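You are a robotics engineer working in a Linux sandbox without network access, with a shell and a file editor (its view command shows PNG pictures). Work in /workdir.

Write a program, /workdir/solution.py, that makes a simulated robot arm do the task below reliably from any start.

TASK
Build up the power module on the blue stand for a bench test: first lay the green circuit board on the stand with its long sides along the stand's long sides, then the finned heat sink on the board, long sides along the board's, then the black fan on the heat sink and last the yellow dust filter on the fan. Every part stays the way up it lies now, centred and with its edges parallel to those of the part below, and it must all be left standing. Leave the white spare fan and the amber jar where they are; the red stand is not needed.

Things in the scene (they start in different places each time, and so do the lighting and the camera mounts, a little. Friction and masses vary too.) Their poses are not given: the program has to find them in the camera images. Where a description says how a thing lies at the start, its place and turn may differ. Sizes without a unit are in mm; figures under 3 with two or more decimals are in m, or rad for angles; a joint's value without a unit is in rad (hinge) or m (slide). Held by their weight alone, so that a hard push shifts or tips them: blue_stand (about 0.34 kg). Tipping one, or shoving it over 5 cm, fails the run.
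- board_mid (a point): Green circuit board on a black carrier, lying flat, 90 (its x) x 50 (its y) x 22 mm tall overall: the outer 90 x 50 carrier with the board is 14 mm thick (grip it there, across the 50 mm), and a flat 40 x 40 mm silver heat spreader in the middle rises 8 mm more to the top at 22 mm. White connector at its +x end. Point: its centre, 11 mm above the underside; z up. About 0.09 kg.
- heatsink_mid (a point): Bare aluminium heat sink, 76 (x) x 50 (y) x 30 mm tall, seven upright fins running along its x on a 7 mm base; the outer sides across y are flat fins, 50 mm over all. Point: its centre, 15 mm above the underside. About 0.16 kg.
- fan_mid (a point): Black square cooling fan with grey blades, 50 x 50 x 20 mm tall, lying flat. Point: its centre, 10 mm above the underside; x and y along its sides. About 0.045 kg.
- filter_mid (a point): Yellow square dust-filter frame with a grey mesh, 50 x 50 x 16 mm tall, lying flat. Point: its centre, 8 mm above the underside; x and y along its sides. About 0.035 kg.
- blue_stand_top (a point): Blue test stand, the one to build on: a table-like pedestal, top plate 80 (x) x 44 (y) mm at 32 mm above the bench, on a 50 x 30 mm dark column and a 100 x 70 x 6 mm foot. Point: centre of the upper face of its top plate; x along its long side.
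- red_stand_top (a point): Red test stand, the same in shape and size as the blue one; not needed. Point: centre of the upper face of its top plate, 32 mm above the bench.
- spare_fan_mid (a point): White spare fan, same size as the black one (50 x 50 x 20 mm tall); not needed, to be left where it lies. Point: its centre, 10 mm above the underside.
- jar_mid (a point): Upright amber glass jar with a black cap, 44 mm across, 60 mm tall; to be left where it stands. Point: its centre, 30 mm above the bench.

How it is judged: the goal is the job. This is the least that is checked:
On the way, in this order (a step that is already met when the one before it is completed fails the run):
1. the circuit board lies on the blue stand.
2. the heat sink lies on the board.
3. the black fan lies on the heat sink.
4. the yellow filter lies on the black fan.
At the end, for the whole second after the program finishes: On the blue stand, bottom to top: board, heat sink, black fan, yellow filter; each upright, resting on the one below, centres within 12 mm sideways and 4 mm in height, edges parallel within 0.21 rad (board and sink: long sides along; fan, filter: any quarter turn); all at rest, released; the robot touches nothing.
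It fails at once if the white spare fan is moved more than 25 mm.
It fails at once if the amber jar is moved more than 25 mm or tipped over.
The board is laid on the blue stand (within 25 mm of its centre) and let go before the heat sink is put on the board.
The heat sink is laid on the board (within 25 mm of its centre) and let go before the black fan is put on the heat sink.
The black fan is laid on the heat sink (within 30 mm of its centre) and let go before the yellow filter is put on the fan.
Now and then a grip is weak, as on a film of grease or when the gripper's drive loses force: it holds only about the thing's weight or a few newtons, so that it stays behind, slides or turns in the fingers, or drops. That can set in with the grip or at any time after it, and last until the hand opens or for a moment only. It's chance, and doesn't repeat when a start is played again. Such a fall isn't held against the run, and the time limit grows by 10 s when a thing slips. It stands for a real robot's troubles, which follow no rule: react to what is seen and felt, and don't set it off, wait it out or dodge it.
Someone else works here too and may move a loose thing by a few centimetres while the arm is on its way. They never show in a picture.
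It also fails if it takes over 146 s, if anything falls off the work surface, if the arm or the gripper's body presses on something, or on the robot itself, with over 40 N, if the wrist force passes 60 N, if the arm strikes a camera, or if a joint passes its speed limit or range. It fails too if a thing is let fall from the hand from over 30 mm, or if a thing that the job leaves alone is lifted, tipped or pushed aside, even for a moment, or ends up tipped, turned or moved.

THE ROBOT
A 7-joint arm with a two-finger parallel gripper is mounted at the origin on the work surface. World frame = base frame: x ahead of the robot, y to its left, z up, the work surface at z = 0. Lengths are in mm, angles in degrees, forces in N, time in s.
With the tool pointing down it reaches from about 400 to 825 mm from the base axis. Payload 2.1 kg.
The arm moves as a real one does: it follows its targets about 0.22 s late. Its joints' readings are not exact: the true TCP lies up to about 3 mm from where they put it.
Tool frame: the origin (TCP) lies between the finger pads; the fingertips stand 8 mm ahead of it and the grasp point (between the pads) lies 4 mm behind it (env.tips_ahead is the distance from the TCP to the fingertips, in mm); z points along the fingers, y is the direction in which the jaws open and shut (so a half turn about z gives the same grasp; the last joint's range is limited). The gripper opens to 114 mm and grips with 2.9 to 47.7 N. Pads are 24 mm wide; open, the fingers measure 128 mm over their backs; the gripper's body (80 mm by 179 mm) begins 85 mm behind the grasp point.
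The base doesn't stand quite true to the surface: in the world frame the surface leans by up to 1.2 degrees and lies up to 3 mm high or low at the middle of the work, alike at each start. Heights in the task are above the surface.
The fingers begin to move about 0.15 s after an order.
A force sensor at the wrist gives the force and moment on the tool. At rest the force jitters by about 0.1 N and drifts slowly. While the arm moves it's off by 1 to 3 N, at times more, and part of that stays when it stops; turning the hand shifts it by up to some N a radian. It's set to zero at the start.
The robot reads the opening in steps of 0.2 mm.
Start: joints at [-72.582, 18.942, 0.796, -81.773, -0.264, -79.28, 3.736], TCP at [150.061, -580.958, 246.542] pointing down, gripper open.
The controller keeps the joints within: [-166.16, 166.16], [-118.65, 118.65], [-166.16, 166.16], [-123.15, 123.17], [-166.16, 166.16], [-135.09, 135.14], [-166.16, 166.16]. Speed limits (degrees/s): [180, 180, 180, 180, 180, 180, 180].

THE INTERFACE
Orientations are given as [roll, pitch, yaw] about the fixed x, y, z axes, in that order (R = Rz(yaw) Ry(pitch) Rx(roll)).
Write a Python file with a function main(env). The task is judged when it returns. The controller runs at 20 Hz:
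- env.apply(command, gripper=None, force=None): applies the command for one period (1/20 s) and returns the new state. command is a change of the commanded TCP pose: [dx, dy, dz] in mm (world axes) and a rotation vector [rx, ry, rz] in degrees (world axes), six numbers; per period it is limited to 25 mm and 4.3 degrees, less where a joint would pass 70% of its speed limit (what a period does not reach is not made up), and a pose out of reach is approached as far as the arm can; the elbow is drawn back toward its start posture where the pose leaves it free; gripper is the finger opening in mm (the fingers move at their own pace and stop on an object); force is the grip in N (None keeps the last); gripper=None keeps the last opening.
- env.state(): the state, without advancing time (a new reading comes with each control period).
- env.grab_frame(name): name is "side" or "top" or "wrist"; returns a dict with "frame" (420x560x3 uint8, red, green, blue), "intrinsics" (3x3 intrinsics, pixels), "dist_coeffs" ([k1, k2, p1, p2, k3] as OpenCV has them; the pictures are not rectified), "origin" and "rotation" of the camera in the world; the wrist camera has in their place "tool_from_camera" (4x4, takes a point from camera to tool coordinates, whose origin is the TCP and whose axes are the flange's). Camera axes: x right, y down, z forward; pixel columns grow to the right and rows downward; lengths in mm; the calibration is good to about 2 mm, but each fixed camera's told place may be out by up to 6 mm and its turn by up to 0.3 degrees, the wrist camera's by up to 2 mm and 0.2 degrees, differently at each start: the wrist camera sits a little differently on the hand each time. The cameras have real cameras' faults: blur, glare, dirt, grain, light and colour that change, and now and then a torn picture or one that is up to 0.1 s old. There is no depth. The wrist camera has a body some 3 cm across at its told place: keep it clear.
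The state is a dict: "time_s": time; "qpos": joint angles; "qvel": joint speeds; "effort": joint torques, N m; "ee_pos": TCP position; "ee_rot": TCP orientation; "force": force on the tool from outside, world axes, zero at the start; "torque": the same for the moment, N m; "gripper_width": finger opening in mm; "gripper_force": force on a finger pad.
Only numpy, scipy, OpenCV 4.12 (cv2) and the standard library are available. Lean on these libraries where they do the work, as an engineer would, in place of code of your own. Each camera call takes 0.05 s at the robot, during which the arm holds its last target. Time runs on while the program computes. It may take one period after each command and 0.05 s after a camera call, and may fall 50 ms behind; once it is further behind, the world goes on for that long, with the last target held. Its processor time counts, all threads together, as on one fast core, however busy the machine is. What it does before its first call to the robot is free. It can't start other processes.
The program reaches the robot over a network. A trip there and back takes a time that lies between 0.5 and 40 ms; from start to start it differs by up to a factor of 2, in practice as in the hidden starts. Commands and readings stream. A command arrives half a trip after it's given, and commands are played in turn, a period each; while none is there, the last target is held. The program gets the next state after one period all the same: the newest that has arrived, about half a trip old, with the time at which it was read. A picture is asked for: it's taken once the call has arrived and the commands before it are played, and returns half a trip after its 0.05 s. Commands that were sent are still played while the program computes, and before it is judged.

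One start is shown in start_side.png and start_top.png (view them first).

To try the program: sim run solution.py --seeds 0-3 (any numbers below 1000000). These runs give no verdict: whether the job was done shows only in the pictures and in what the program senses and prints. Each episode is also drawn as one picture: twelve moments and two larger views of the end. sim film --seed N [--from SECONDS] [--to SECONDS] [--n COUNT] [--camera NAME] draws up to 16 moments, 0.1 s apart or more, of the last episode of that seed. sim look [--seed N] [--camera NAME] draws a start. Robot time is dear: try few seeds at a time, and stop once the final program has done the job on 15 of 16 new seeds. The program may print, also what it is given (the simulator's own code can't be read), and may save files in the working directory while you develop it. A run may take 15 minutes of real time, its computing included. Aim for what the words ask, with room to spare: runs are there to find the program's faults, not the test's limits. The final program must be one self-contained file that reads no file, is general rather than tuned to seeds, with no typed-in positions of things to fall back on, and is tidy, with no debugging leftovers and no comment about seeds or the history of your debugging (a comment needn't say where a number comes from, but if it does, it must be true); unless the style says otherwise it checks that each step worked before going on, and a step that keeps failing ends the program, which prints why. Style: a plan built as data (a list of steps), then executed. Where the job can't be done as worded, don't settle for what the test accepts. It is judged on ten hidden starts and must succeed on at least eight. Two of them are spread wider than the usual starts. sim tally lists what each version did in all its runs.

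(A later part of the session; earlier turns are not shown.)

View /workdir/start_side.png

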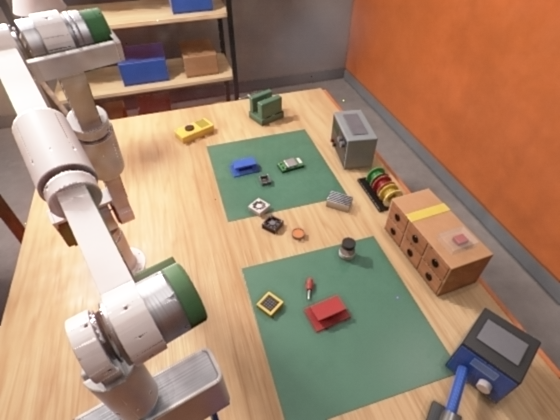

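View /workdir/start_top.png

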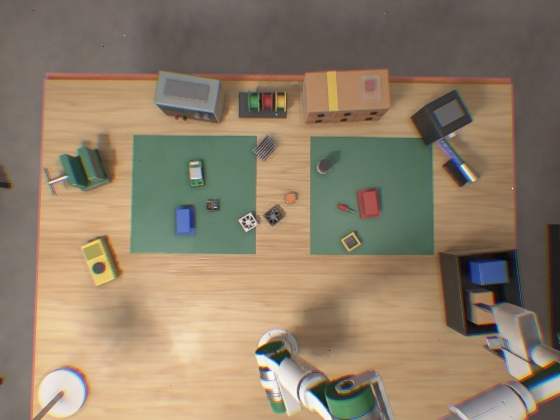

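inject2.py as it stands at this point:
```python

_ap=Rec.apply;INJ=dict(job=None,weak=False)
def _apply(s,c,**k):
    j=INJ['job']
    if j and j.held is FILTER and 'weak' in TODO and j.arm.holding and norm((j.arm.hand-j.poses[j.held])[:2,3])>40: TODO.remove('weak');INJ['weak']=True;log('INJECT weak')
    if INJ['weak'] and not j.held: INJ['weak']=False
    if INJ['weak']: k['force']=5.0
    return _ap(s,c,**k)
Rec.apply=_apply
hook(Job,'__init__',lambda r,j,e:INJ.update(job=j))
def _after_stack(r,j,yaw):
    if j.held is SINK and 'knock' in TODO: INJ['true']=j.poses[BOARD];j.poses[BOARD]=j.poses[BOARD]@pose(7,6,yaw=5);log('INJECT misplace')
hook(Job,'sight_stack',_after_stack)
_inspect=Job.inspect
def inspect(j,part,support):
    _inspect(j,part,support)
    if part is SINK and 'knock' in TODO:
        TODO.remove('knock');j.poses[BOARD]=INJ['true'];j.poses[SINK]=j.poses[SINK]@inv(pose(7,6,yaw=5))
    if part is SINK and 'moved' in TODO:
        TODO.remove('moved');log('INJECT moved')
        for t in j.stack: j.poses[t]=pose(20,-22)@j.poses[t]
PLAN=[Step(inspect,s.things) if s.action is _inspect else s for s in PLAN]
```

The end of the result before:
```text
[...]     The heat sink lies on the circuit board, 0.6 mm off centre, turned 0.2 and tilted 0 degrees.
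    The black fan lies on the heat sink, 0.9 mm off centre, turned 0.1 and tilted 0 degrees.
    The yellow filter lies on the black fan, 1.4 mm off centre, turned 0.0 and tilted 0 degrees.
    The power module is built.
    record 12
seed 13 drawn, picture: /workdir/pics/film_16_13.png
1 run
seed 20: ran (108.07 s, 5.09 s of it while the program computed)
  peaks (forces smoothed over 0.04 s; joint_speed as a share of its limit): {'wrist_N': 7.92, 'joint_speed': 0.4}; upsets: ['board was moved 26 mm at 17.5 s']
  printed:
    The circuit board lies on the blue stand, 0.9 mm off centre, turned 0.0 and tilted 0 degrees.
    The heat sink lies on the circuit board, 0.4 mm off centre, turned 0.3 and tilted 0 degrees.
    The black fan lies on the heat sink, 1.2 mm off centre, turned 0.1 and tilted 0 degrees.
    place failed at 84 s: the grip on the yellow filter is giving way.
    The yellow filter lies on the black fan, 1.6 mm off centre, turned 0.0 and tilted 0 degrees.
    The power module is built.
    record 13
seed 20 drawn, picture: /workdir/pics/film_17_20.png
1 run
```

```bash
cd /workdir; sed -n '20,62p' data/r12.txt; grep -A40 "INJECT moved" data/r13.txt
```

View /workdir/pics/film_16_13.png

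```bash
cd /workdir; cat solution.py; awk 'length>100{print FILENAME": "FNR": "length}' solution.py
```

```text
  34.2 f13 PRINT The circuit board lies on the blue stand, 1.5 mm off centre, turned 0.1 and tilted 0 degrees.
  36.4 f14 search heat sink 0.82 [525.3 490.7   0.4   1.8   1.   73.2]
  36.4 f14 steadied heat sink 0.82 [525.3 490.7   0.4   1.8   1.   73.2] -> [526.2 490.8   0.    0.    0.   73.2]
  38.5 f15 steadied heat sink 0.83 [527.2 490.4   0.8  -1.4   0.1  73.2] -> [526.5 490.7   0.1  -0.    0.   73.1]
  40.8 f15 lower False hand [526.7 490.9  11.4  -0.  -12.   73.1] goal [526.5 490.7  10.6]
  42.6 f17 grip heat sink 0.0 0.81 [ -3.6  -2.  -10.6  -0.   12.   -0.2] w 49.9 F 30.0
  45.1 f18 grip heat sink 0.0 0.77 [ -3.6  -2.  -10.6  -0.   12.   -0.2] w 49.9 F 30.0
  45.1 f18 search circuit board 0.83 [ 485.7  325.8   32.1    0.     0.  -173.1]
  45.1 f18 INJECT misplace
  45.4 f19 grip heat sink 0.0 0.77 [ -3.6  -2.  -10.6  -0.   12.   -0.2] w 49.9 F 30.0
  47.4 f20 grip heat sink 0.0 0.74 [ -3.6  -2.  -10.6  -0.   12.   -0.2] w 49.9 F 30.0
  48.1 f20 lower False hand [480.4 321.2  76.3  -0.  -12.   12.1] goal [480.3 321.2  75.1]
  49.1 f20 lower True hand [481.9 321.9  65.    0.1 -12.2  11.8] goal [480.3 321.2  59.1]
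  50.9 f20 released
  52.3 f21 search heat sink 0.86 [482.9 319.9  55.   -0.7  -1.   12. ]
  52.3 f21 steadied heat sink 0.86 [482.9 319.9  55.   -0.7  -1.   12. ] -> [482.4 320.2  54.3  -0.   -0.   12. ]
  52.3 f21 PRINT The heat sink lies on the circuit board, 3.2 mm off centre, turned 0.0 and tilted 0 degrees.
  54.4 f22 search black fan 0.71 [605.  228.1   0.9  -0.4   4.1  27.1]
  54.4 f22 steadied black fan 0.71 [605.  228.1   0.9  -0.4   4.1  27.1] -> [606.1 228.8   0.1  -0.    0.   27.1]
  56.2 f23 steadied black fan 0.7 [605.3 228.5  -0.1   0.2   1.5  27.4] -> [605.7 228.7   0.    0.    0.   27.3]
  58.3 f23 lower False hand [605.6 228.6   4.5   0.    0.   27.3] goal [605.7 228.7   4. ]
  58.9 f24 PRINT The grip on the black fan feels weak; gripping again.
  61.2 f26 grip black fan 0.0 0.68 [-0.4 -2.  -4.2  0.  -0.   0. ] w 49.8 F 30.0
  63.3 f27 grip black fan 0.0 0.66 [-0.4 -2.  -4.2  0.  -0.   0. ] w 49.8 F 30.0
  63.3 f27 search heat sink 0.82 [481.8 320.3  54.4   0.    0.   12. ]
  63.3 f27 PRINT place failed at 63 s: the heat sink has been knocked out of place.
  68.1 f27 lower True hand [413.2 201.5   3.8  -0.    0.1   5.7] goal [413.5 201.7   2. ]
  69.8 f27 released
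  71.6 f28 search heat sink 0.87 [482.6 319.1  55.3  -1.5  -0.4  12. ]
  71.6 f28 steadied heat sink 0.87 [482.6 319.1  55.3  -1.5  -0.4  12. ] -> [482.3 319.8  54.4  -0.    0.   12. ]
  73.3 f29 steadied heat sink 0.8 [483.  319.   55.   -0.6  -1.   11.8] -> [482.2 319.2  54.2   0.   -0.   11.9]
  75.5 f29 lower False hand [482.4 318.6  62.7  -0.    0.   11.8] goal [482.2 319.2  62.2]
  77.3 f31 grip heat sink 3.2 0.76 [-0.3 -2.2 -7.5 -0.   0.1  0.2] w 49.9 F 30.0
  79.2 f32 grip heat sink 0.0 0.7 [-0.3 -2.2 -7.5 -0.   0.1  0.2] w 49.9 F 30.0
  79.2 f32 search circuit board 0.83 [ 485.7  325.5   32.     0.     0.  -173.2]
  79.4 f33 grip heat sink 0.0 0.71 [-0.3 -2.2 -7.5 -0.   0.1  0.2] w 49.9 F 30.0
  80.8 f34 grip heat sink 0.0 0.78 [-0.3 -2.2 -7.5 -0.   0.1  0.2] w 49.9 F 30.0
  81.4 f34 lower False hand [486.1 327.5  72.7  -0.   -0.1   6.7] goal [485.7 327.7  71.5]
  82.4 f34 lower True hand [486.  327.4  62.1  -0.   -0.1   6.7] goal [485.7 327.7  55.5]
  84.1 f34 released
  85.7 f35 search heat sink 0.86 [486.7 324.9  55.2  -1.5  -0.7   7. ]
  85.7 f35 steadied heat sink 0.86 [486.7 324.9  55.2  -1.5  -0.7   7. ] -> [486.3 325.6  54.4  -0.    0.    7. ]
  85.7 f35 PRINT The heat sink lies on the circuit board, 0.6 mm off centre, turned 0.2 and tilted 0 degrees.
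  54.9 f21 INJECT moved
  56.8 f22 search black fan 0.67 [336.1 353.4   0.4   1.3   0.2  34.5]
  56.8 f22 steadied black fan 0.67 [336.1 353.4   0.4   1.3   0.2  34.5] -> [336.4 353.    0.    0.    0.   34.5]
  58.9 f23 steadied black fan 0.71 [336.9 353.4   1.4   0.5  -0.1  34.4] -> [336.5 353.1   0.1   0.    0.   34.4]
  61.1 f23 lower False hand [336.5 353.2   4.9  -0.    0.   34.4] goal [336.5 353.1   4.1]
  62.9 f25 grip black fan 0.0 0.74 [-0.8 -1.1 -4.6  0.  -0.  -0.1] w 49.8 F 30.0
  66.1 f26 grip black fan 0.0 0.67 [-0.8 -1.1 -4.6  0.  -0.  -0.1] w 49.8 F 30.0
  66.1 f26 search heat sink 0.79 [571.9 152.   54.3   0.    0.  -13.4]
  66.3 f27 grip black fan 0.0 0.66 [-0.8 -1.1 -4.6  0.  -0.  -0.1] w 49.8 F 30.0
  67.8 f28 grip black fan 0.0 0.65 [-0.8 -1.1 -4.6  0.  -0.  -0.1] w 49.8 F 30.0
  68.3 f28 lower False hand [573.8 153.  100.2   0.   -0.1 -13.3] goal [573.  152.9  98.6]
  69.3 f28 lower True hand [573.2 152.7  88.3  -0.    0.  -13.3] goal [573.  152.9  82.6]
  71.0 f28 released
  72.2 f29 search black fan 0.59 [572.9 152.4  84.4   1.    0.9 -13.5]
  72.2 f29 steadied black fan 0.59 [572.9 152.4  84.4   1.    0.9 -13.5] -> [573.1 152.   84.1   0.    0.  -13.4]
  72.2 f29 PRINT The black fan lies on the heat sink, 1.2 mm off centre, turned 0.1 and tilted 0 degrees.
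  74.6 f30 search yellow filter 0.75 [482.  302.6   2.2  -1.7   0.2  39.1]
  74.6 f30 steadied yellow filter 0.75 [482.  302.6   2.2  -1.7   0.2  39.1] -> [481.7 302.9   0.1  -0.    0.   38.9]
  76.7 f31 steadied yellow filter 0.76 [481.1 302.2   0.3   0.1   0.4  39. ] -> [481.1 302.2   0.    0.    0.   39. ]
  78.8 f31 lower False hand [481.1 302.2   4.6   0.    0.   38.9] goal [481.1 302.2   4. ]
  80.5 f33 grip yellow filter 0.0 0.74 [ 0.3 -1.  -4.6 -0.  -0.   0. ] w 49.8 F 30.0
  81.5 f33 INJECT weak
  83.5 f34 grip yellow filter 0.0 0.69 [ 0.3 -1.  -4.6 -0.  -0.   0. ] w 49.9 F 5.0
  83.5 f34 search black fan 0.52 [572.3 152.3  84.2   0.    0.  -13.1]
  83.5 f34 PRINT place failed at 84 s: the grip on the yellow filter is giving way.
  88.4 f34 lower True hand [426.4 172.3   4.1  -0.    0.   -0.8] goal [426.6 172.4   2. ]
  90.1 f34 released
  92.1 f35 search yellow filter 0.73 [427.2 171.1   2.1  -1.1   0.1  -0.7]
  92.1 f35 steadied yellow filter 0.73 [427.2 171.1   2.1  -1.1   0.1  -0.7] -> [427.1 171.4   0.   -0.    0.   -0.6]
  94.0 f36 steadied yellow filter 0.75 [427.4 170.9   1.5   0.4  -0.3  -0.7] -> [426.9 170.9   0.1   0.    0.   -0.7]
  96.1 f36 lower False hand [426.7 170.8   4.6  -0.    0.   -0.7] goal [426.9 170.9   4.1]
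  97.9 f38 grip yellow filter 0.0 0.72 [-0.1 -1.2 -4.4  0.  -0.  -0.2] w 49.8 F 30.0
 100.5 f39 grip yellow filter 0.0 0.68 [-0.1 -1.2 -4.4  0.  -0.  -0.2] w 49.8 F 30.0
 100.5 f39 search black fan 0.51 [572.2 152.3  84.1   0.    0.  -13.2]
 100.7 f40 grip yellow filter 0.0 0.69 [-0.1 -1.2 -4.4  0.  -0.  -0.2] w 49.8 F 30.0
 102.3 f41 grip yellow filter 0.0 0.7 [-0.1 -1.2 -4.4  0.  -0.  -0.2] w 49.8 F 30.0
 102.8 f41 lower False hand [573.5 153.4 119.8   0.   -0.  -13.1] goal [572.6 153.5 118.4]
 103.8 f41 lower True hand [572.8 153.1 108.   -0.    0.  -13.1] goal [572.6 153.5 102.4]
 105.5 f41 released
 106.6 f42 search yellow filter 0.75 [573.9 151.9 105.5   0.2   0.  -13.2]
 106.6 f42 steadied yellow filter 0.75 [573.9 151.9 105.5   0.2   0.  -13.2] -> [573.8 151.9 104.2  -0.    0.  -13.2]
```

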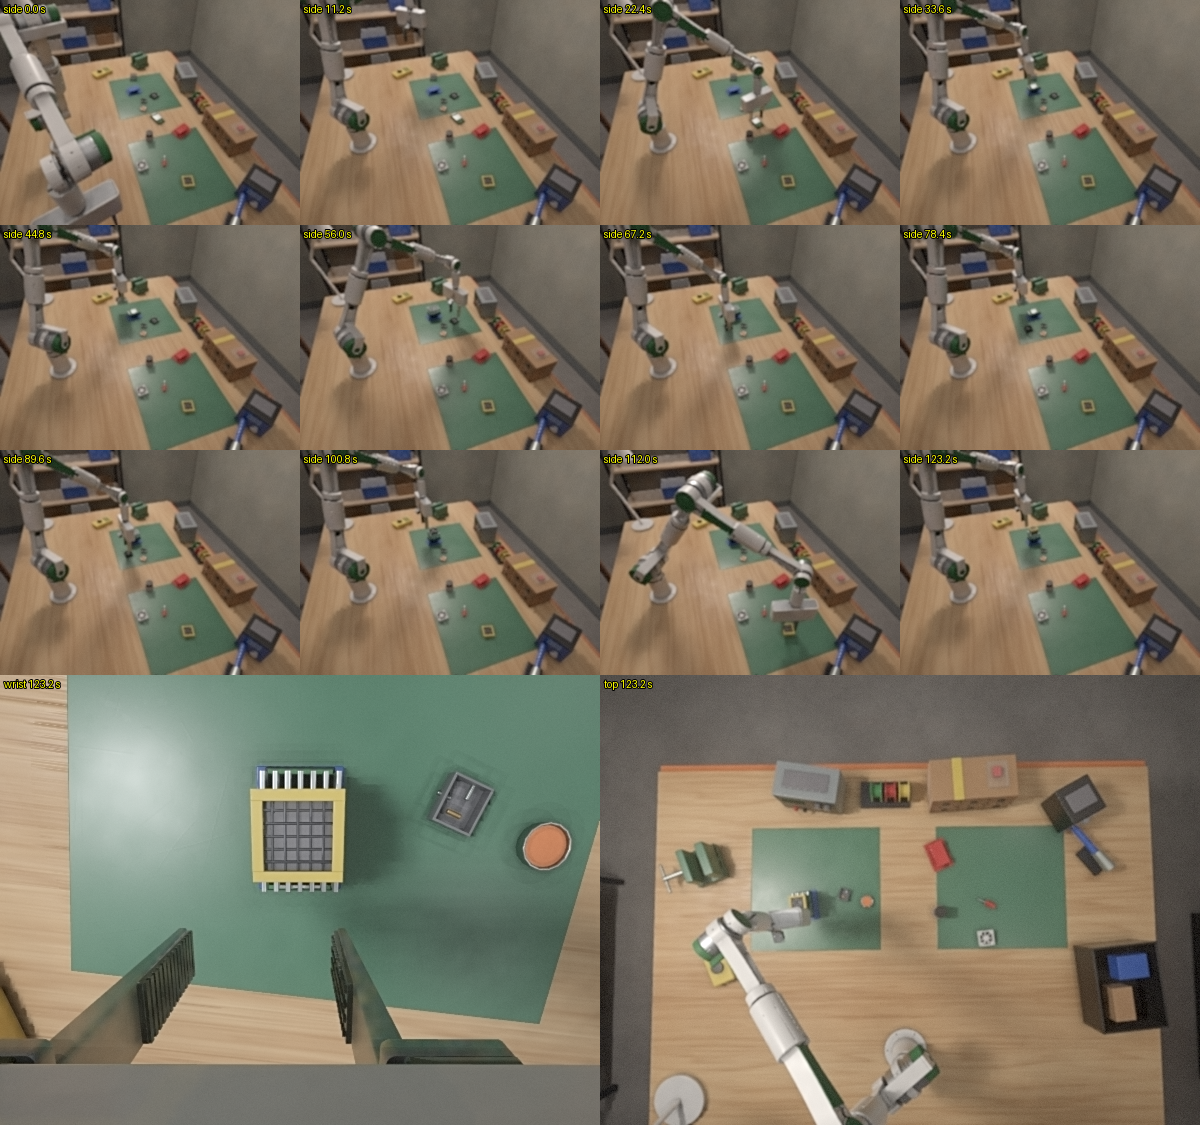

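```text
"""Stack board, heat sink, fan and filter on the blue stand.

PLAN (at the end of the file) lists the steps and main() executes them. Things are found by
matching wire-frame models of their edges to pictures from the wrist camera. Every step checks
its outcome; after a failure the hand is emptied and the plan is taken up again at the first part
that is not yet on the stack, a limited number of times.

Lengths are in mm and angles in degrees. Poses are 4x4 matrices in the bench frame (z = 0 on the
bench). A thing's frame lies in the middle of its underside. The hand's frame lies between the
fingertips, with z up along the fingers, y across the jaws and x toward the wrist camera.
"""
from collections import Counter, namedtuple
from dataclasses import dataclass
from itertools import product

import cv2
import numpy as np
from scipy import fft
from scipy.optimize import least_squares
from scipy.spatial import cKDTree
from scipy.spatial.transform import Rotation

inv, norm = np.linalg.inv, np.linalg.norm


class StepFailed(Exception):
    """A step did not achieve its purpose; the message says why."""


class GripLost(StepFailed):
    """The jaws closed in on the part they were holding."""


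# ------------------------------------------------------------------------------------ geometry

def pose(x=0.0, y=0.0, z=0.0, roll=0.0, pitch=0.0, yaw=0.0):
    T = np.eye(4)
    T[:3, :3] = Rotation.from_euler("xyz", [roll, pitch, yaw], degrees=True).as_matrix()
    T[:3, 3] = x, y, z
    return T


def wrap(angle, period=360.0):
    return (angle + period / 2) % period - period / 2


def azimuth(p):
    return np.degrees(np.arctan2(p[1], p[0]))


def heading(T):
    return azimuth(T[:3, 0])


def tilt(T):
    return np.degrees(np.arccos(np.clip(T[2, 2], -1, 1)))


def wrist_turn(T):
    """How far a hand pose is turned from facing straight away from the robot's base."""
    return wrap(heading(T) - azimuth(T[:3, 3]))


def coordinates(T):
    """x, y, z, roll, pitch, yaw of a hand pose; yaw is unwrapped to suit the last joint."""
    roll, pitch, _ = Rotation.from_matrix(T[:3, :3]).as_euler("xyz", degrees=True)
    return np.r_[T[:3, 3], roll, pitch, azimuth(T[:3, 3]) + wrist_turn(T)]


def transform(T, points):
    return points @ T[:3, :3].T + T[:3, 3]


def at_height(T, z):
    return pose(z=z - T[2, 3]) @ T


def levelled(T, z):
    return pose(T[0, 3], T[1, 3], z, yaw=heading(T))


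def corners(xs, ys, zs):
    return np.array(list(product(xs, ys, zs)), float)


def polar(radius, angle):
    return np.stack([radius * np.cos(np.radians(angle)), radius * np.sin(np.radians(angle))], -1)


# The bench's lean in the robot's base frame, measured by touching it at five places.
BASE_FROM_BENCH = pose(z=0.8, roll=0.40, pitch=0.39)
NEAREST, FARTHEST = 405.0, 800.0    # the work area's distance from the base axis
FARTHEST_LOOK = 715.0               # keeps the hand off the tall equipment round the work area
EQUIPMENT_HEIGHT = 150.0
TALLEST_LOOSE = 60.0                # the jar
MAX_WRIST_TURN = 120.0
GRIP_WIDTH = 50.0
GRIP_FORCE = 30.0
JAWS_CLEAR = GRIP_WIDTH + 16.0
JAWS_WIDE = 114.0
PERIOD = 0.05
MAX_FAILURES = 4                    # per step


# -------------------------------------------------------------------------------------- models
# An edge point is a row: x, y, z, normal x, normal y, signed, weight, outline. On a signed edge
# the thing's tint rises along the normal; an unsigned edge is any change of colour. An outline
# point tops an outer wall of the same colour as the face.

def rectangle(length, width, z, sign, centre=(0.0, 0.0), weight=1.0, outline=False):
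    """Edge points of a level rectangle with more (+1), less (-1) or any (0) tint inside."""
    rows, half = [], np.array([length, width]) / 2
    for axis, side in product((0, 1), (-1, 1)):
        count = max(int(half[1 - axis]), 2)
        for along in (np.arange(count) + 0.5) / count * 2 - 1:
            point, normal = np.zeros(2), np.zeros(2)
            point[axis], point[1 - axis] = side * half[axis], along * half[1 - axis]
            normal[axis] = -side * (sign or 1)
            rows.append([*(point + centre), z, *normal, abs(sign), weight, outline])
    return np.array(rows)


def disc(radius, z, centre=(0.0, 0.0), weight=1.0):
    """Edge points of a level disc with more tint inside."""
    outward = polar(1.0, np.linspace(0, 360, max(int(3 * radius), 8), endpoint=False))
    return np.array([[*(centre + radius * d), z, *-d, 1, weight, False] for d in outward])


@dataclass(eq=False)
class Thing:
    name: str
    size: tuple           # overall length, width, height
    top: tuple            # length and width of its highest face
    symmetry: float       # the turn after which it looks the same
    tint: tuple           # mix of red, green and blue in which its signed edges show
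    edges: np.ndarray
    grip_height: float = 4.0   # of the fingertips above its underside
    marks: tuple = None        # light points, dark points and their least ratio, on top only

    @property
    def height(self):
        return self.size[2]

    @property
    def quarter_turns(self):
        """The turns that leave its footprint the same."""
        return range(0, 360, 90 if self.size[0] == self.size[1] else 180)

    def turned_toward(self, T, yaw):
        """Of the poses in which it looks as it does at T, the one headed most nearly at yaw."""
        return T @ pose(yaw=self.symmetry * round(wrap(yaw - heading(T)) / self.symmetry))

    def edges_from(self, eye):
        """Its usable edge points as seen from a point in its own frame.

        Left out are those under its top, and those on a wall that shows: the picture may have
        that edge at the wall's top or at its foot.
        """
        edges = self.edges
        rays = eye - edges[:, :3]
        crossing = edges[:, :2] + rays[:, :2] * (self.height - edges[:, 2:3]) / rays[:, 2:]
        covered = np.all(np.abs(crossing) < np.array(self.top) / 2 + 1, axis=1)
        covered &= edges[:, 2] < self.height - 3
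        wall_width = -np.sum(rays[:, :2] * edges[:, 3:5], axis=1) * self.height / rays[:, 2]
        return edges[~covered & (wall_width * edges[:, 7] < 0.5)]

    def box(self):
        length, width, height = self.size
        return corners((-length / 2, length / 2), (-width / 2, width / 2), (0, height))

    def solid(self):
        """Points that fill its bounding box."""
        low, high = self.box()[[0, -1]]
        return corners(*(np.linspace(a, b, int((b - a) / 6) + 2) for a, b in zip(low, high)))


LIGHT, BLUE, YELLOW = (0.33, 0.34, 0.33), (-0.4, -0.6, 1.0), (0.2, 0.8, -1.0)

STAND = Thing("blue stand", (100, 70, 32), (80, 44), 180, BLUE, np.vstack([
    rectangle(100, 70, 6, +1), rectangle(80, 44, 32, 0, weight=0.7)]))
BOARD = Thing("circuit board", (90, 50, 22), (40, 40), 360, LIGHT, np.vstack([
    rectangle(40, 40, 22, +1), rectangle(10.5, 30, 20, +1, centre=(36, 0)),
    rectangle(86, 46, 14, +1, weight=0.5)]))
FINS = np.vstack([rectangle(76, 3.2, 30, +1, centre=(0, y)) for y in np.linspace(-23.5, 23.5, 7)])
FINS[FINS[:, 3] != 0, 5:7] = 0, 4.0    # their ends: any contrast, and all that fixes x
SINK = Thing("heat sink", (76, 50, 30), (76, 50), 180, LIGHT, FINS, grip_height=8.0)
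FAN = Thing("black fan", (50, 50, 20), (50, 50), 90, LIGHT, np.vstack([
    rectangle(50, 50, 20, 0, outline=True), disc(8.7, 20, weight=1.5),
    *(disc(1.9, 20, centre=c, weight=1.5) for c in product((-20.5, 20.5), repeat=2))]),
    marks=(corners((-20.5, 20.5), (-20.5, 20.5), [20]), corners((-16, 16), (-23, 23), [20]), 1.3))
FILTER = Thing("yellow filter", (50, 50, 16), (50, 50), 90, YELLOW, np.vstack([
    rectangle(50, 50, 16, +1, outline=True), rectangle(38, 38, 16, -1)]),
    marks=(corners((-10.5, -3.5, 3.5, 10.5), (-10.5, -3.5, 3.5, 10.5), [14]),
           corners((-7, 0, 7), (-7, 0, 7), [14]), 1.06))


# -------------------------------------------------------------------------------------- vision

EDGE_FLOOR = 4.0     # grey levels per pixel at which an edge counts half
MIN_SCORE = 0.47     # share of a model's edges that must show

# How freely a fit may change x, y, z, roll, pitch and yaw.
RESTING = np.array([50, 50, 0.3, 0.05, 0.05, 50])
UNKNOWN_REST = np.array([50, 50, 20, 10, 10, 50])
IN_JAWS = np.array([1.5, 1, 5, 0.2, 4, 0.5])

Sighting = namedtuple("Sighting", "score pose")
UNSEEN = Sighting(0.0, None)


def gradients(image):
    """Complex gradient (d/dcolumn + i d/drow) of each colour channel."""
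    smooth = cv2.GaussianBlur(image.astype(np.float32), (0, 0), 0.7)
    return (cv2.Sobel(smooth, -1, 1, 0) + 1j * cv2.Sobel(smooth, -1, 0, 1)) / 8


def sample(image, pixels):
    return cv2.remap(image, pixels.astype(np.float32), None, cv2.INTER_LINEAR)


class View:
    """An undistorted picture, the pose of its camera and a mask of what is unobstructed."""

    def __init__(self, shot, camera):
        self.K, self.camera = np.array(shot["intrinsics"]), camera
        self.origin = camera[:3, 3]
        self.image = cv2.undistort(shot["frame"], self.K, np.array(shot["dist_coeffs"]))
        slope = gradients(self.image)
        self.slope_u, self.slope_v = slope.real.copy(), slope.imag.copy()
        self.clear = np.zeros(self.image.shape[:2], np.uint8)
        self.clear[6:-6, 6:-6] = 1

    def project(self, points):
        rays = (points - self.origin) @ self.camera[:3, :3] @ self.K.T
        return rays[..., :2] / np.maximum(rays[..., 2:], 1.0)

    def lightness(self, T, points):
        """The grey level at each of some points given in the frame T."""
        return sample(self.image, self.project(transform(T, points))[None])[0].mean(1)

    def hide(self, points, margin=8):
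        """Mask the convex body spanned by the points."""
        hull = cv2.convexHull(self.project(points).round().astype(np.int32))
        cv2.fillConvexPoly(self.clear, hull, 0)
        cv2.polylines(self.clear, [hull], True, 0, 2 * margin)

    def slide(self, points, z):
        """Move points along their lines of sight to the height z."""
        rays = points - self.origin
        return self.origin + rays * (z - self.origin[2]) / rays[..., 2:]

    def visible(self, thing, T):
        """The edge points of a thing at a pose that this view shows."""
        edges = thing.edges_from(transform(inv(T), self.origin))
        return edges[sample(self.clear, self.project(transform(T, edges[:, :3]))[None])[0] > 0]

    def shows(self, thing, T):
        usable = thing.edges_from(transform(inv(T), self.origin))
        return len(self.visible(thing, T)) > 0.55 * len(usable)


class Patch:
    """A view resampled on a level square, for trying a model at every place and turn."""

    def __init__(self, view, centre, radius, z, cell):
        self.view, self.z, self.cell = view, z, cell
        count = fft.next_fast_len(int(2 * (radius + 60) / cell))
        axis = (np.arange(count) - count // 2) * cell
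        self.grid = np.dstack([*np.meshgrid(centre[0] + axis, centre[1] + axis),
                               np.full((count, count), z)])
        self.inside = norm(self.grid[..., :2] - centre[:2], axis=2) <= radius
        pixels = view.project(self.grid)
        self.slope = gradients(sample(view.image, pixels)) * sample(view.clear, pixels)[..., None]
        strongest = np.abs(self.slope).argmax(2)[..., None]
        slope = np.take_along_axis(self.slope, strongest, 2)[..., 0]
        self.unsigned = fft.fft2(slope ** 2 / (np.abs(slope) + EDGE_FLOOR) ** 2)

    def candidates(self, thing, count):
        """The level poses at which the thing's edges correlate best with the picture."""
        slope = self.slope @ np.float32(thing.tint)
        spectra = np.stack([self.unsigned, fft.fft2(slope / (np.abs(slope) + EDGE_FLOOR))])
        n = len(slope)
        middle = self.grid[n // 2, n // 2]
        best, best_yaw = np.zeros((n, n), np.float32), np.zeros((n, n))
        for yaw in np.arange(0, thing.symmetry, 5.0):
            T = pose(*middle[:2], self.z - thing.height, yaw=yaw)
            edges = thing.edges_from(transform(inv(T), self.view.origin))
            signed = edges[:, 5].astype(int)
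            flat = self.view.slide(transform(T, edges[:, :3]), self.z) - middle
            column, row = np.round(flat[:, :2] / self.cell).astype(int).T
            normal = (edges[:, 3] + 1j * edges[:, 4]) * np.exp(1j * np.radians(yaw))
            template = np.zeros((2, n, n), np.complex64)
            np.add.at(template, (signed, row, column), edges[:, 6] * normal ** (2 - signed))
            score = fft.ifft2((spectra * fft.fft2(template).conj()).sum(0)).real
            best_yaw[score > best] = yaw
            best = np.maximum(best, score)
        best *= self.inside
        found = []
        for _ in range(count):
            row, column = np.unravel_index(best.argmax(), best.shape)
            x, y = self.view.slide(self.grid[row, column], self.z)[:2]
            found.append(pose(x, y, self.z - thing.height, yaw=best_yaw[row, column]))
            spacing = 6 if len(found) == 1 else 25    # a close runner-up, then other places
            cv2.circle(best, (int(column), int(row)), int(spacing / self.cell), 0, -1)
        return found


def match_edges(view, thing, T, reach):
    """Find the picture's edge within reach (mm) of each visible model point.

    Returns the model rows, their normals and matches in the picture, and match quality (0..1).
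    """
    edges = view.visible(thing, T)
    if len(edges) == 0:
        return edges, np.zeros((0, 2)), np.zeros((0, 2)), np.zeros(0)
    zero = np.zeros(len(edges))
    pixels, ahead, across = (
        view.project(transform(T, edges[:, :3] + step))
        for step in (0, np.c_[-edges[:, 4], edges[:, 3], zero], np.c_[edges[:, 3:5], zero]))
    normals = (ahead - pixels)[:, ::-1] * [1, -1]
    pixels_per_mm = norm(normals, axis=1, keepdims=True)
    normals *= np.sign(np.sum(normals * (across - pixels), 1, keepdims=True)) / pixels_per_mm
    steps = np.linspace(-1, 1, 25)
    offsets = steps * max(reach * pixels_per_mm.mean(), 0.7)
    probes = pixels[:, None] + offsets[:, None] * normals[:, None]
    slope = sample(view.slope_u, probes) + 1j * sample(view.slope_v, probes)
    slope *= (normals[:, 0] - 1j * normals[:, 1])[:, None, None]
    strongest = np.take_along_axis(slope, np.abs(slope.real).argmax(2)[..., None], 2)[..., 0]
    slope = np.where(edges[:, 5:6] > 0, slope @ thing.tint, strongest * np.sign(strongest.real))
    pick = np.arange(len(edges)), (slope.real * (1 - 0.3 * steps ** 2)).argmax(1)
    rise, sideways = np.maximum(slope[pick].real, 0), np.abs(slope[pick].imag)
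    return edges, normals, probes[pick], np.maximum(rise - sideways, 0) / (rise + EDGE_FLOOR)


def edge_score(view, thing, T):
    """Share of the thing's edges that show at this pose; 0 if it is largely out of sight."""
    if not view.shows(thing, T):
        return 0.0
    edges, _, _, quality = match_edges(view, thing, T, 0.5)
    return np.average(quality, weights=edges[:, 6])

< truncated lines 342-636 >
...48, 48, 5)
        self.scans += 1
        views = []
        for angle in angles if self.arm.hand[1, 3] < 0 else -angles:
            self.travel(pose(*polar(600.0, angle), 320.0, yaw=angle), JAWS_WIDE)
            views.append(self.arm.look())
        for thing, seen in search_bench(views, things).items():
            if seen.score < 0.85 * MIN_SCORE:
                raise StepFailed(f"the {thing.name} is nowhere to be seen the right way up")
            self.poses[thing] = seen.pose
            self.astray.discard(thing)

    def find_astray(self, part):
        """Look for a part around the place where it was lost, on the bench or on the stack."""
        self.fallen.add(part)
        near = self.poses[part]
        levels = [0.0, 22.0]
        if norm((near - self.poses[STAND])[:2, 3]) < 170:
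            levels.append(self.stack_height)
        for spot in LOOK_SPOTS[:2]:
            self.travel(viewpoint(near, azimuth(near[:3, 3]), spot, self.stack_height + 110), JAWS_WIDE)
            view = self.arm.look()
            seen = best_of(search(view, part, at_height(near, z), 150.0, UNKNOWN_REST) for z in levels)
            if seen.score > MIN_SCORE:
                self.poses[part] = seen.pose
                self.astray.discard(part)
                return
        self.scan([part])

    def sight(self, thing, yaw, freedom):
        """Find a thing near its noted pose from close by; returns the view that showed it."""
        near = self.poses[thing]
        for spot in LOOK_SPOTS:
            self.travel(viewpoint(near, yaw, spot, self.safe_height + 5))
            view = self.arm.look()
            seen = search(view, thing, near, 75.0, freedom)
            if seen.score > MIN_SCORE:
                self.poses[thing] = seen.pose
                return view
        self.astray.add(thing)
        raise StepFailed(f"the {thing.name} is not where it should be")

    def measure_grip(self, view):
        """Update the held part's pose in the hand. Returns how far it has slid; None if unseen."""
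        hand, part = self.arm.hand, self.held
        seen = fit(view, part, hand @ self.grip, IN_JAWS)
        if seen.score < 1.15 * MIN_SCORE:
            seen = best_of([seen, *(
                fit(view, part, hand @ pose(z=-sag, pitch=turn) @ self.grip, IN_JAWS)
                for sag, turn in product((0, 6, 12), (-30, -15, 0, 15, 30)))])
        if seen.score < 0.8 * MIN_SCORE:
            return None
        if edge_score(view, part, hand @ self.grip) > 0.88 * seen.score:
            return 0.0
        before, self.grip = self.grip, inv(hand) @ seen.pose
        return norm(transform(self.grip, part.box()) - transform(before, part.box()), axis=1).max()

    def sight_stack(self, yaw):
        """With a part in the hand, find both it and the top of the stack afresh."""
        arm, part, top = self.arm, self.held, self.stack[-1]

        def drawback(spot):
            hand = viewpoint(self.poses[top], yaw, spot, 0.0)
            miss = norm((inv(hand) @ self.poses[top])[:2, 3] - spot)
            return (2 * miss + 2 * max(55 - self.room(hand[:2, 3]), 0) + 10 * LOOK_SPOTS_LOADED.index(spot)
                    + 0.1 * norm((hand - arm.hand)[:2, 3]))

        stack_seen = False
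        for spot in sorted(LOOK_SPOTS_LOADED, key=drawback)[:4]:
            self.travel(viewpoint(self.poses[top], yaw, spot, self.safe_height))
            view = arm.look()
            part_seen = self.measure_grip(view) is not None
            view.hide(transform(arm.hand @ self.grip, part.box()), margin=3)
            seen = search(view, top, self.poses[top], 70.0)
            if seen.score > MIN_SCORE:
                stack_seen = True
                self.follow_stack(view, seen.pose)
                if part_seen:
                    return
        if not stack_seen and top is not STAND:
            self.astray.add(self.stack.pop())
        raise StepFailed(f"the {(part if stack_seen else top).name} is not where it should be")

    def follow_stack(self, view, found):
        """The stack's top is seen at a pose: either the stand moved with it or it was knocked."""
        top = self.stack[-1]
        shift = levelled(found, 0.0) @ inv(levelled(self.poses[top], 0.0))
        if top is not STAND and max(misfit(top, found, self.poses[top])) > 6:
            view.hide(transform(found, top.box()), margin=2)
            stayed, moved = (match_edges(view, STAND, T, 2.5)[3].sum()
                             for T in (self.poses[STAND], shift @ self.poses[STAND]))
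            if stayed > moved:
                self.poses[self.stack.pop()] = found
                raise StepFailed(f"the {top.name} has been knocked out of place")
        for thing in self.stack:
            self.poses[thing] = shift @ self.poses[thing]

    # Handling parts

    def choose_grasp(self, part):
        """The hand pose for gripping a part that best keeps clear of its neighbours."""
        T, obstacles = self.poses[part], self.obstacles(part)
        options = []
        for turn, lean in product(part.quarter_turns, (0, -12, 12, -24, 24)):
            tips = part.grip_height + 12 * np.sin(np.radians(abs(lean)))
            hand = T @ pose(z=tips, pitch=lean, yaw=turn)
            if abs(wrist_turn(hand)) < MAX_WRIST_TURN:
                fingers, body = hand_clearance(hand, obstacles)
                cost = (abs(wrist_turn(hand)) / 45 + abs(lean) / 2
                        + max(10 - fingers, 0) / 2 + 2 * max(12 - body, 0))
                options.append((cost, hand))
        return min(options, key=lambda option: option[0])[1]

    def close_on(self, part):
        """Close the jaws and note how the part sits in them; a grip that feels weak is redone."""
        arm = self.arm
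        grip = inv(arm.hand) @ self.poses[part]
        self.held, self.grip = part, part.turned_toward(grip, 0.0)    # its y across the jaws
        for attempt in range(3):
            if attempt:
                print(f"The grip on the {part.name} feels weak; gripping again.")
                arm.set_jaws(JAWS_CLEAR)
            arm.set_jaws(0.0)
            seen = fit(arm.look(), part, arm.hand @ self.grip, RESTING)
            if seen.score > MIN_SCORE:
                self.grip = inv(arm.hand) @ seen.pose
            if arm.grips_firmly:
                break
        width = arm.width
        if abs(width - GRIP_WIDTH) > 3:
            self.release()
            raise StepFailed(f"the jaws closed to {width:.0f} mm on the {part.name}")
        arm.holding = True

    def release(self):
        """Open the jaws and withdraw upward."""
        arm, part = self.arm, self.held
        arm.holding = False
        arm.set_jaws(JAWS_CLEAR)
        left_at = arm.hand @ self.grip
        self.poses[part], self.held = levelled(left_at, max(left_at[2, 3], 0.0)), None
        arm.move(pose(z=part.height + 15) @ arm.target, speed=150.0)

    def put_down(self):
        """Set the held part back where it was taken if it is still there, else on free bench."""
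        arm, part, here = self.arm, self.held, self.arm.hand
        level = self.poses[part][2, 3]
        if norm((here - self.poses[part])[:2, 3]) > 20:
            spots = np.array([polar(r, a) for r in range(440, 680, 20) for a in range(-46, 47, 2)])
            room = np.minimum(self.room(spots), norm(spots - self.poses[STAND][:2, 3], axis=1) - 60)
            spot = spots[np.argmin(norm(spots - here[:2, 3], axis=1) + 20 * np.maximum(75 - room, 0))]
            self.travel(pose(*spot, 55.0, yaw=azimuth(spot) + np.clip(wrist_turn(here), -90, 90)))
            level = 0.0
        arm.lower(at_height(arm.target, level + 2), 22.0, 4.0)
        self.release()

    def empty_hand(self):
        """After a failed step, get the hand free without letting anything fall from it."""
        while self.held:
            part, here = self.held, self.arm.hand
            try:
                self.arm.settle()
                if self.arm.width > 8:
                    self.put_down()
            except GripLost:
                continue
            if self.held:
                self.held = None
                if norm((here - self.poses[part])[:2, 3]) > 20:
                    on_stack = norm((here - self.poses[STAND])[:2, 3]) < 70
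                    self.poses[part] = levelled(here, self.stack_height if on_stack else 0.0)
                    self.astray.add(part)

    # Steps

    def survey(self, stand, *parts):
        """Find the stand and the parts, and note everything else on the bench as clutter."""
        if self.clutter is None:
            self.clutter = find_clutter(self.arm.look_from_above())
        self.scan([stand, *parts])
        known = np.vstack([transform(T, thing.solid()) for thing, T in self.poses.items()])
        self.clutter = self.clutter[cKDTree(known[:, :2]).query(self.clutter)[0] > 14]
        self.stack = [stand]

    def pick(self, part):
        """Find the part afresh, grip it and check that it comes up firmly held."""
        arm, levels = self.arm, (0.0, self.stack_height)
        if part in self.astray:
            self.find_astray(part)
        view = self.sight(part, heading(self.choose_grasp(part)), UNKNOWN_REST)
        lying = self.poses[part] = steadied(view, part, self.poses[part], levels)
        if part in self.fallen and is_upside_down(view, part, lying):
            raise StepFailed(f"the {part.name} has landed upside down")
        if (abs(lying[2, 3] - self.stack_height) < 2 and tilt(lying) < 2
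                and max(misfit(part, lying, self.poses[self.stack[-1]])) < 3):
            return    # it slipped from the hand onto its proper place

        grasp = inv(lying) @ self.choose_grasp(part)    # in the part's frame
        above = lying @ pose(z=max(part.height + 25, 65 - lying[2, 3]) - grasp[2, 3]) @ grasp
        arm.move(at_height(above, max(arm.target[2, 3], above[2, 3])), above, speed=200.0)
        view = arm.look()
        seen = fit(view, part, lying, UNKNOWN_REST)
        if seen.score > MIN_SCORE:
            lying = self.poses[part] = steadied(view, part, seen.pose, levels)
        elif search(view, part, lying, 75.0).score > MIN_SCORE:
            raise StepFailed(f"the {part.name} moved while the hand came near")

        arm.move(lying @ pose(z=part.height + 8 - part.grip_height) @ grasp, speed=120.0)
        if arm.lower(lying @ grasp, 35.0, 7.0) and (arm.hand - lying @ grasp)[2, 3] > 4:
            arm.move(above, speed=100.0)
            raise StepFailed(f"the fingers met something on the way down to the {part.name}")
        self.close_on(part)
        arm.move(pose(z=20.0) @ arm.target, speed=100.0)
        if (self.measure_grip(arm.look()) or 0) > 5:
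            raise StepFailed(f"the {part.name} slid in the jaws")

    def place(self, part, support):
        """Carry the part over, find its support afresh, lower it until it touches and let go."""
        if not self.held:
            return
        arm, level = self.arm, self.stack_height

        def seat(turn, gap=0.0):
            return levelled(self.poses[support], level + gap) @ pose(yaw=turn) @ inv(self.grip)

        def effort(turn):
            hand = seat(turn)
            return (abs(wrist_turn(hand)) + 0.3 * abs(wrist_turn(hand) - wrist_turn(arm.hand))
                    + 10 * max(12 - hand_clearance(hand, EQUIPMENT)[1], 0)
                    + 1000 * (abs(wrist_turn(hand)) > MAX_WRIST_TURN))

        turn = min(part.quarter_turns, key=effort)
        self.sight_stack(heading(seat(turn)))
        # A part that falls on the stack's edge turns over, so only a sound grip may cross it.
        if not arm.grips_firmly or (self.measure_grip(arm.look()) or 0) > 2 or tilt(seat(turn)) > 35:
            raise StepFailed(f"the grip on the {part.name} is giving way")
        hover = seat(turn, 12.0)
        arm.move(at_height(hover, max(arm.target[2, 3], hover[2, 3])), speed=250.0)
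        if self.measure_grip(arm.look()):
            arm.move(at_height(seat(turn), arm.target[2, 3]), speed=100.0)

        touched = arm.lower(seat(turn, 10.0), 50.0, 6.0) or arm.lower(seat(turn, -6.0), 15.0, 3.0)
        if touched and (arm.hand @ self.grip)[2, 3] > level + 4:    # early: feel once more
            touched = arm.lower(seat(turn, -6.0), 10.0, 3.0)
        if not touched:    # a weak grip lets the part ride up without a force to be felt
            self.measure_grip(arm.look())
            if (arm.hand @ self.grip)[2, 3] < level - 4:
                raise StepFailed(f"the {part.name} did not come to rest on the {support.name}")
        self.release()

    def inspect(self, part, support):
        """Check that the part lies flat on its support, centred and square."""
        self.poses[part] = levelled(self.poses[part], self.stack_height)
        view = self.sight(part, heading(self.arm.hand), UNKNOWN_REST)
        lying = self.poses[part] = steadied(view, part, self.poses[part], [self.stack_height])
        offset, twist = misfit(part, lying, self.poses[support])
        report = f"{offset:.1f} mm off centre, turned {twist:.1f} and tilted {tilt(lying):.0f} degrees"
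        if offset > 5 or twist > 5 or tilt(lying) > 8 or abs(lying[2, 3] - self.stack_height) > 7:
            raise StepFailed(f"the {part.name} lies {report}")
        self.poses[part] = levelled(lying, self.stack_height)
        self.stack.append(part)
        print(f"The {part.name} lies on the {support.name}, {report}.")


# ---------------------------------------------------------------------------------------- plan

Step = namedtuple("Step", "action things")    # the first of the things is the one it is about

PLAN = [
    Step(Job.survey, (STAND, BOARD, SINK, FAN, FILTER)),

    Step(Job.pick, (BOARD,)),
    Step(Job.place, (BOARD, STAND)),
    Step(Job.inspect, (BOARD, STAND)),

    Step(Job.pick, (SINK,)),
    Step(Job.place, (SINK, BOARD)),
    Step(Job.inspect, (SINK, BOARD)),

    Step(Job.pick, (FAN,)),
    Step(Job.place, (FAN, SINK)),
    Step(Job.inspect, (FAN, SINK)),

    Step(Job.pick, (FILTER,)),
    Step(Job.place, (FILTER, FAN)),
    Step(Job.inspect, (FILTER, FAN)),
]


def main(env):
    cv2.setNumThreads(1)
    job, failures, index = Job(env), Counter(), 0
    while index < len(PLAN):
        action, things = PLAN[index]
        try:
            action(job, *things)
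            index += 1
        except StepFailed as reason:
            print(f"{action.__name__} failed at {job.arm.state['time_s']:.0f} s: {reason}.")
            job.empty_hand()
            failures[index] += 1
            if failures[index] == MAX_FAILURES:
                print(f"Giving up: {action.__name__} has failed {MAX_FAILURES} times.")
                return
            index = next(i for i, step in enumerate(PLAN) if step.things[0] not in job.stack)
    print("The power module is built.")
solution.py: 498: 101
solution.py: 600: 101
solution.py: 656: 104
solution.py: 658: 103
solution.py: 700: 107
solution.py: 786: 102
solution.py: 870: 101
solution.py: 892: 103
```

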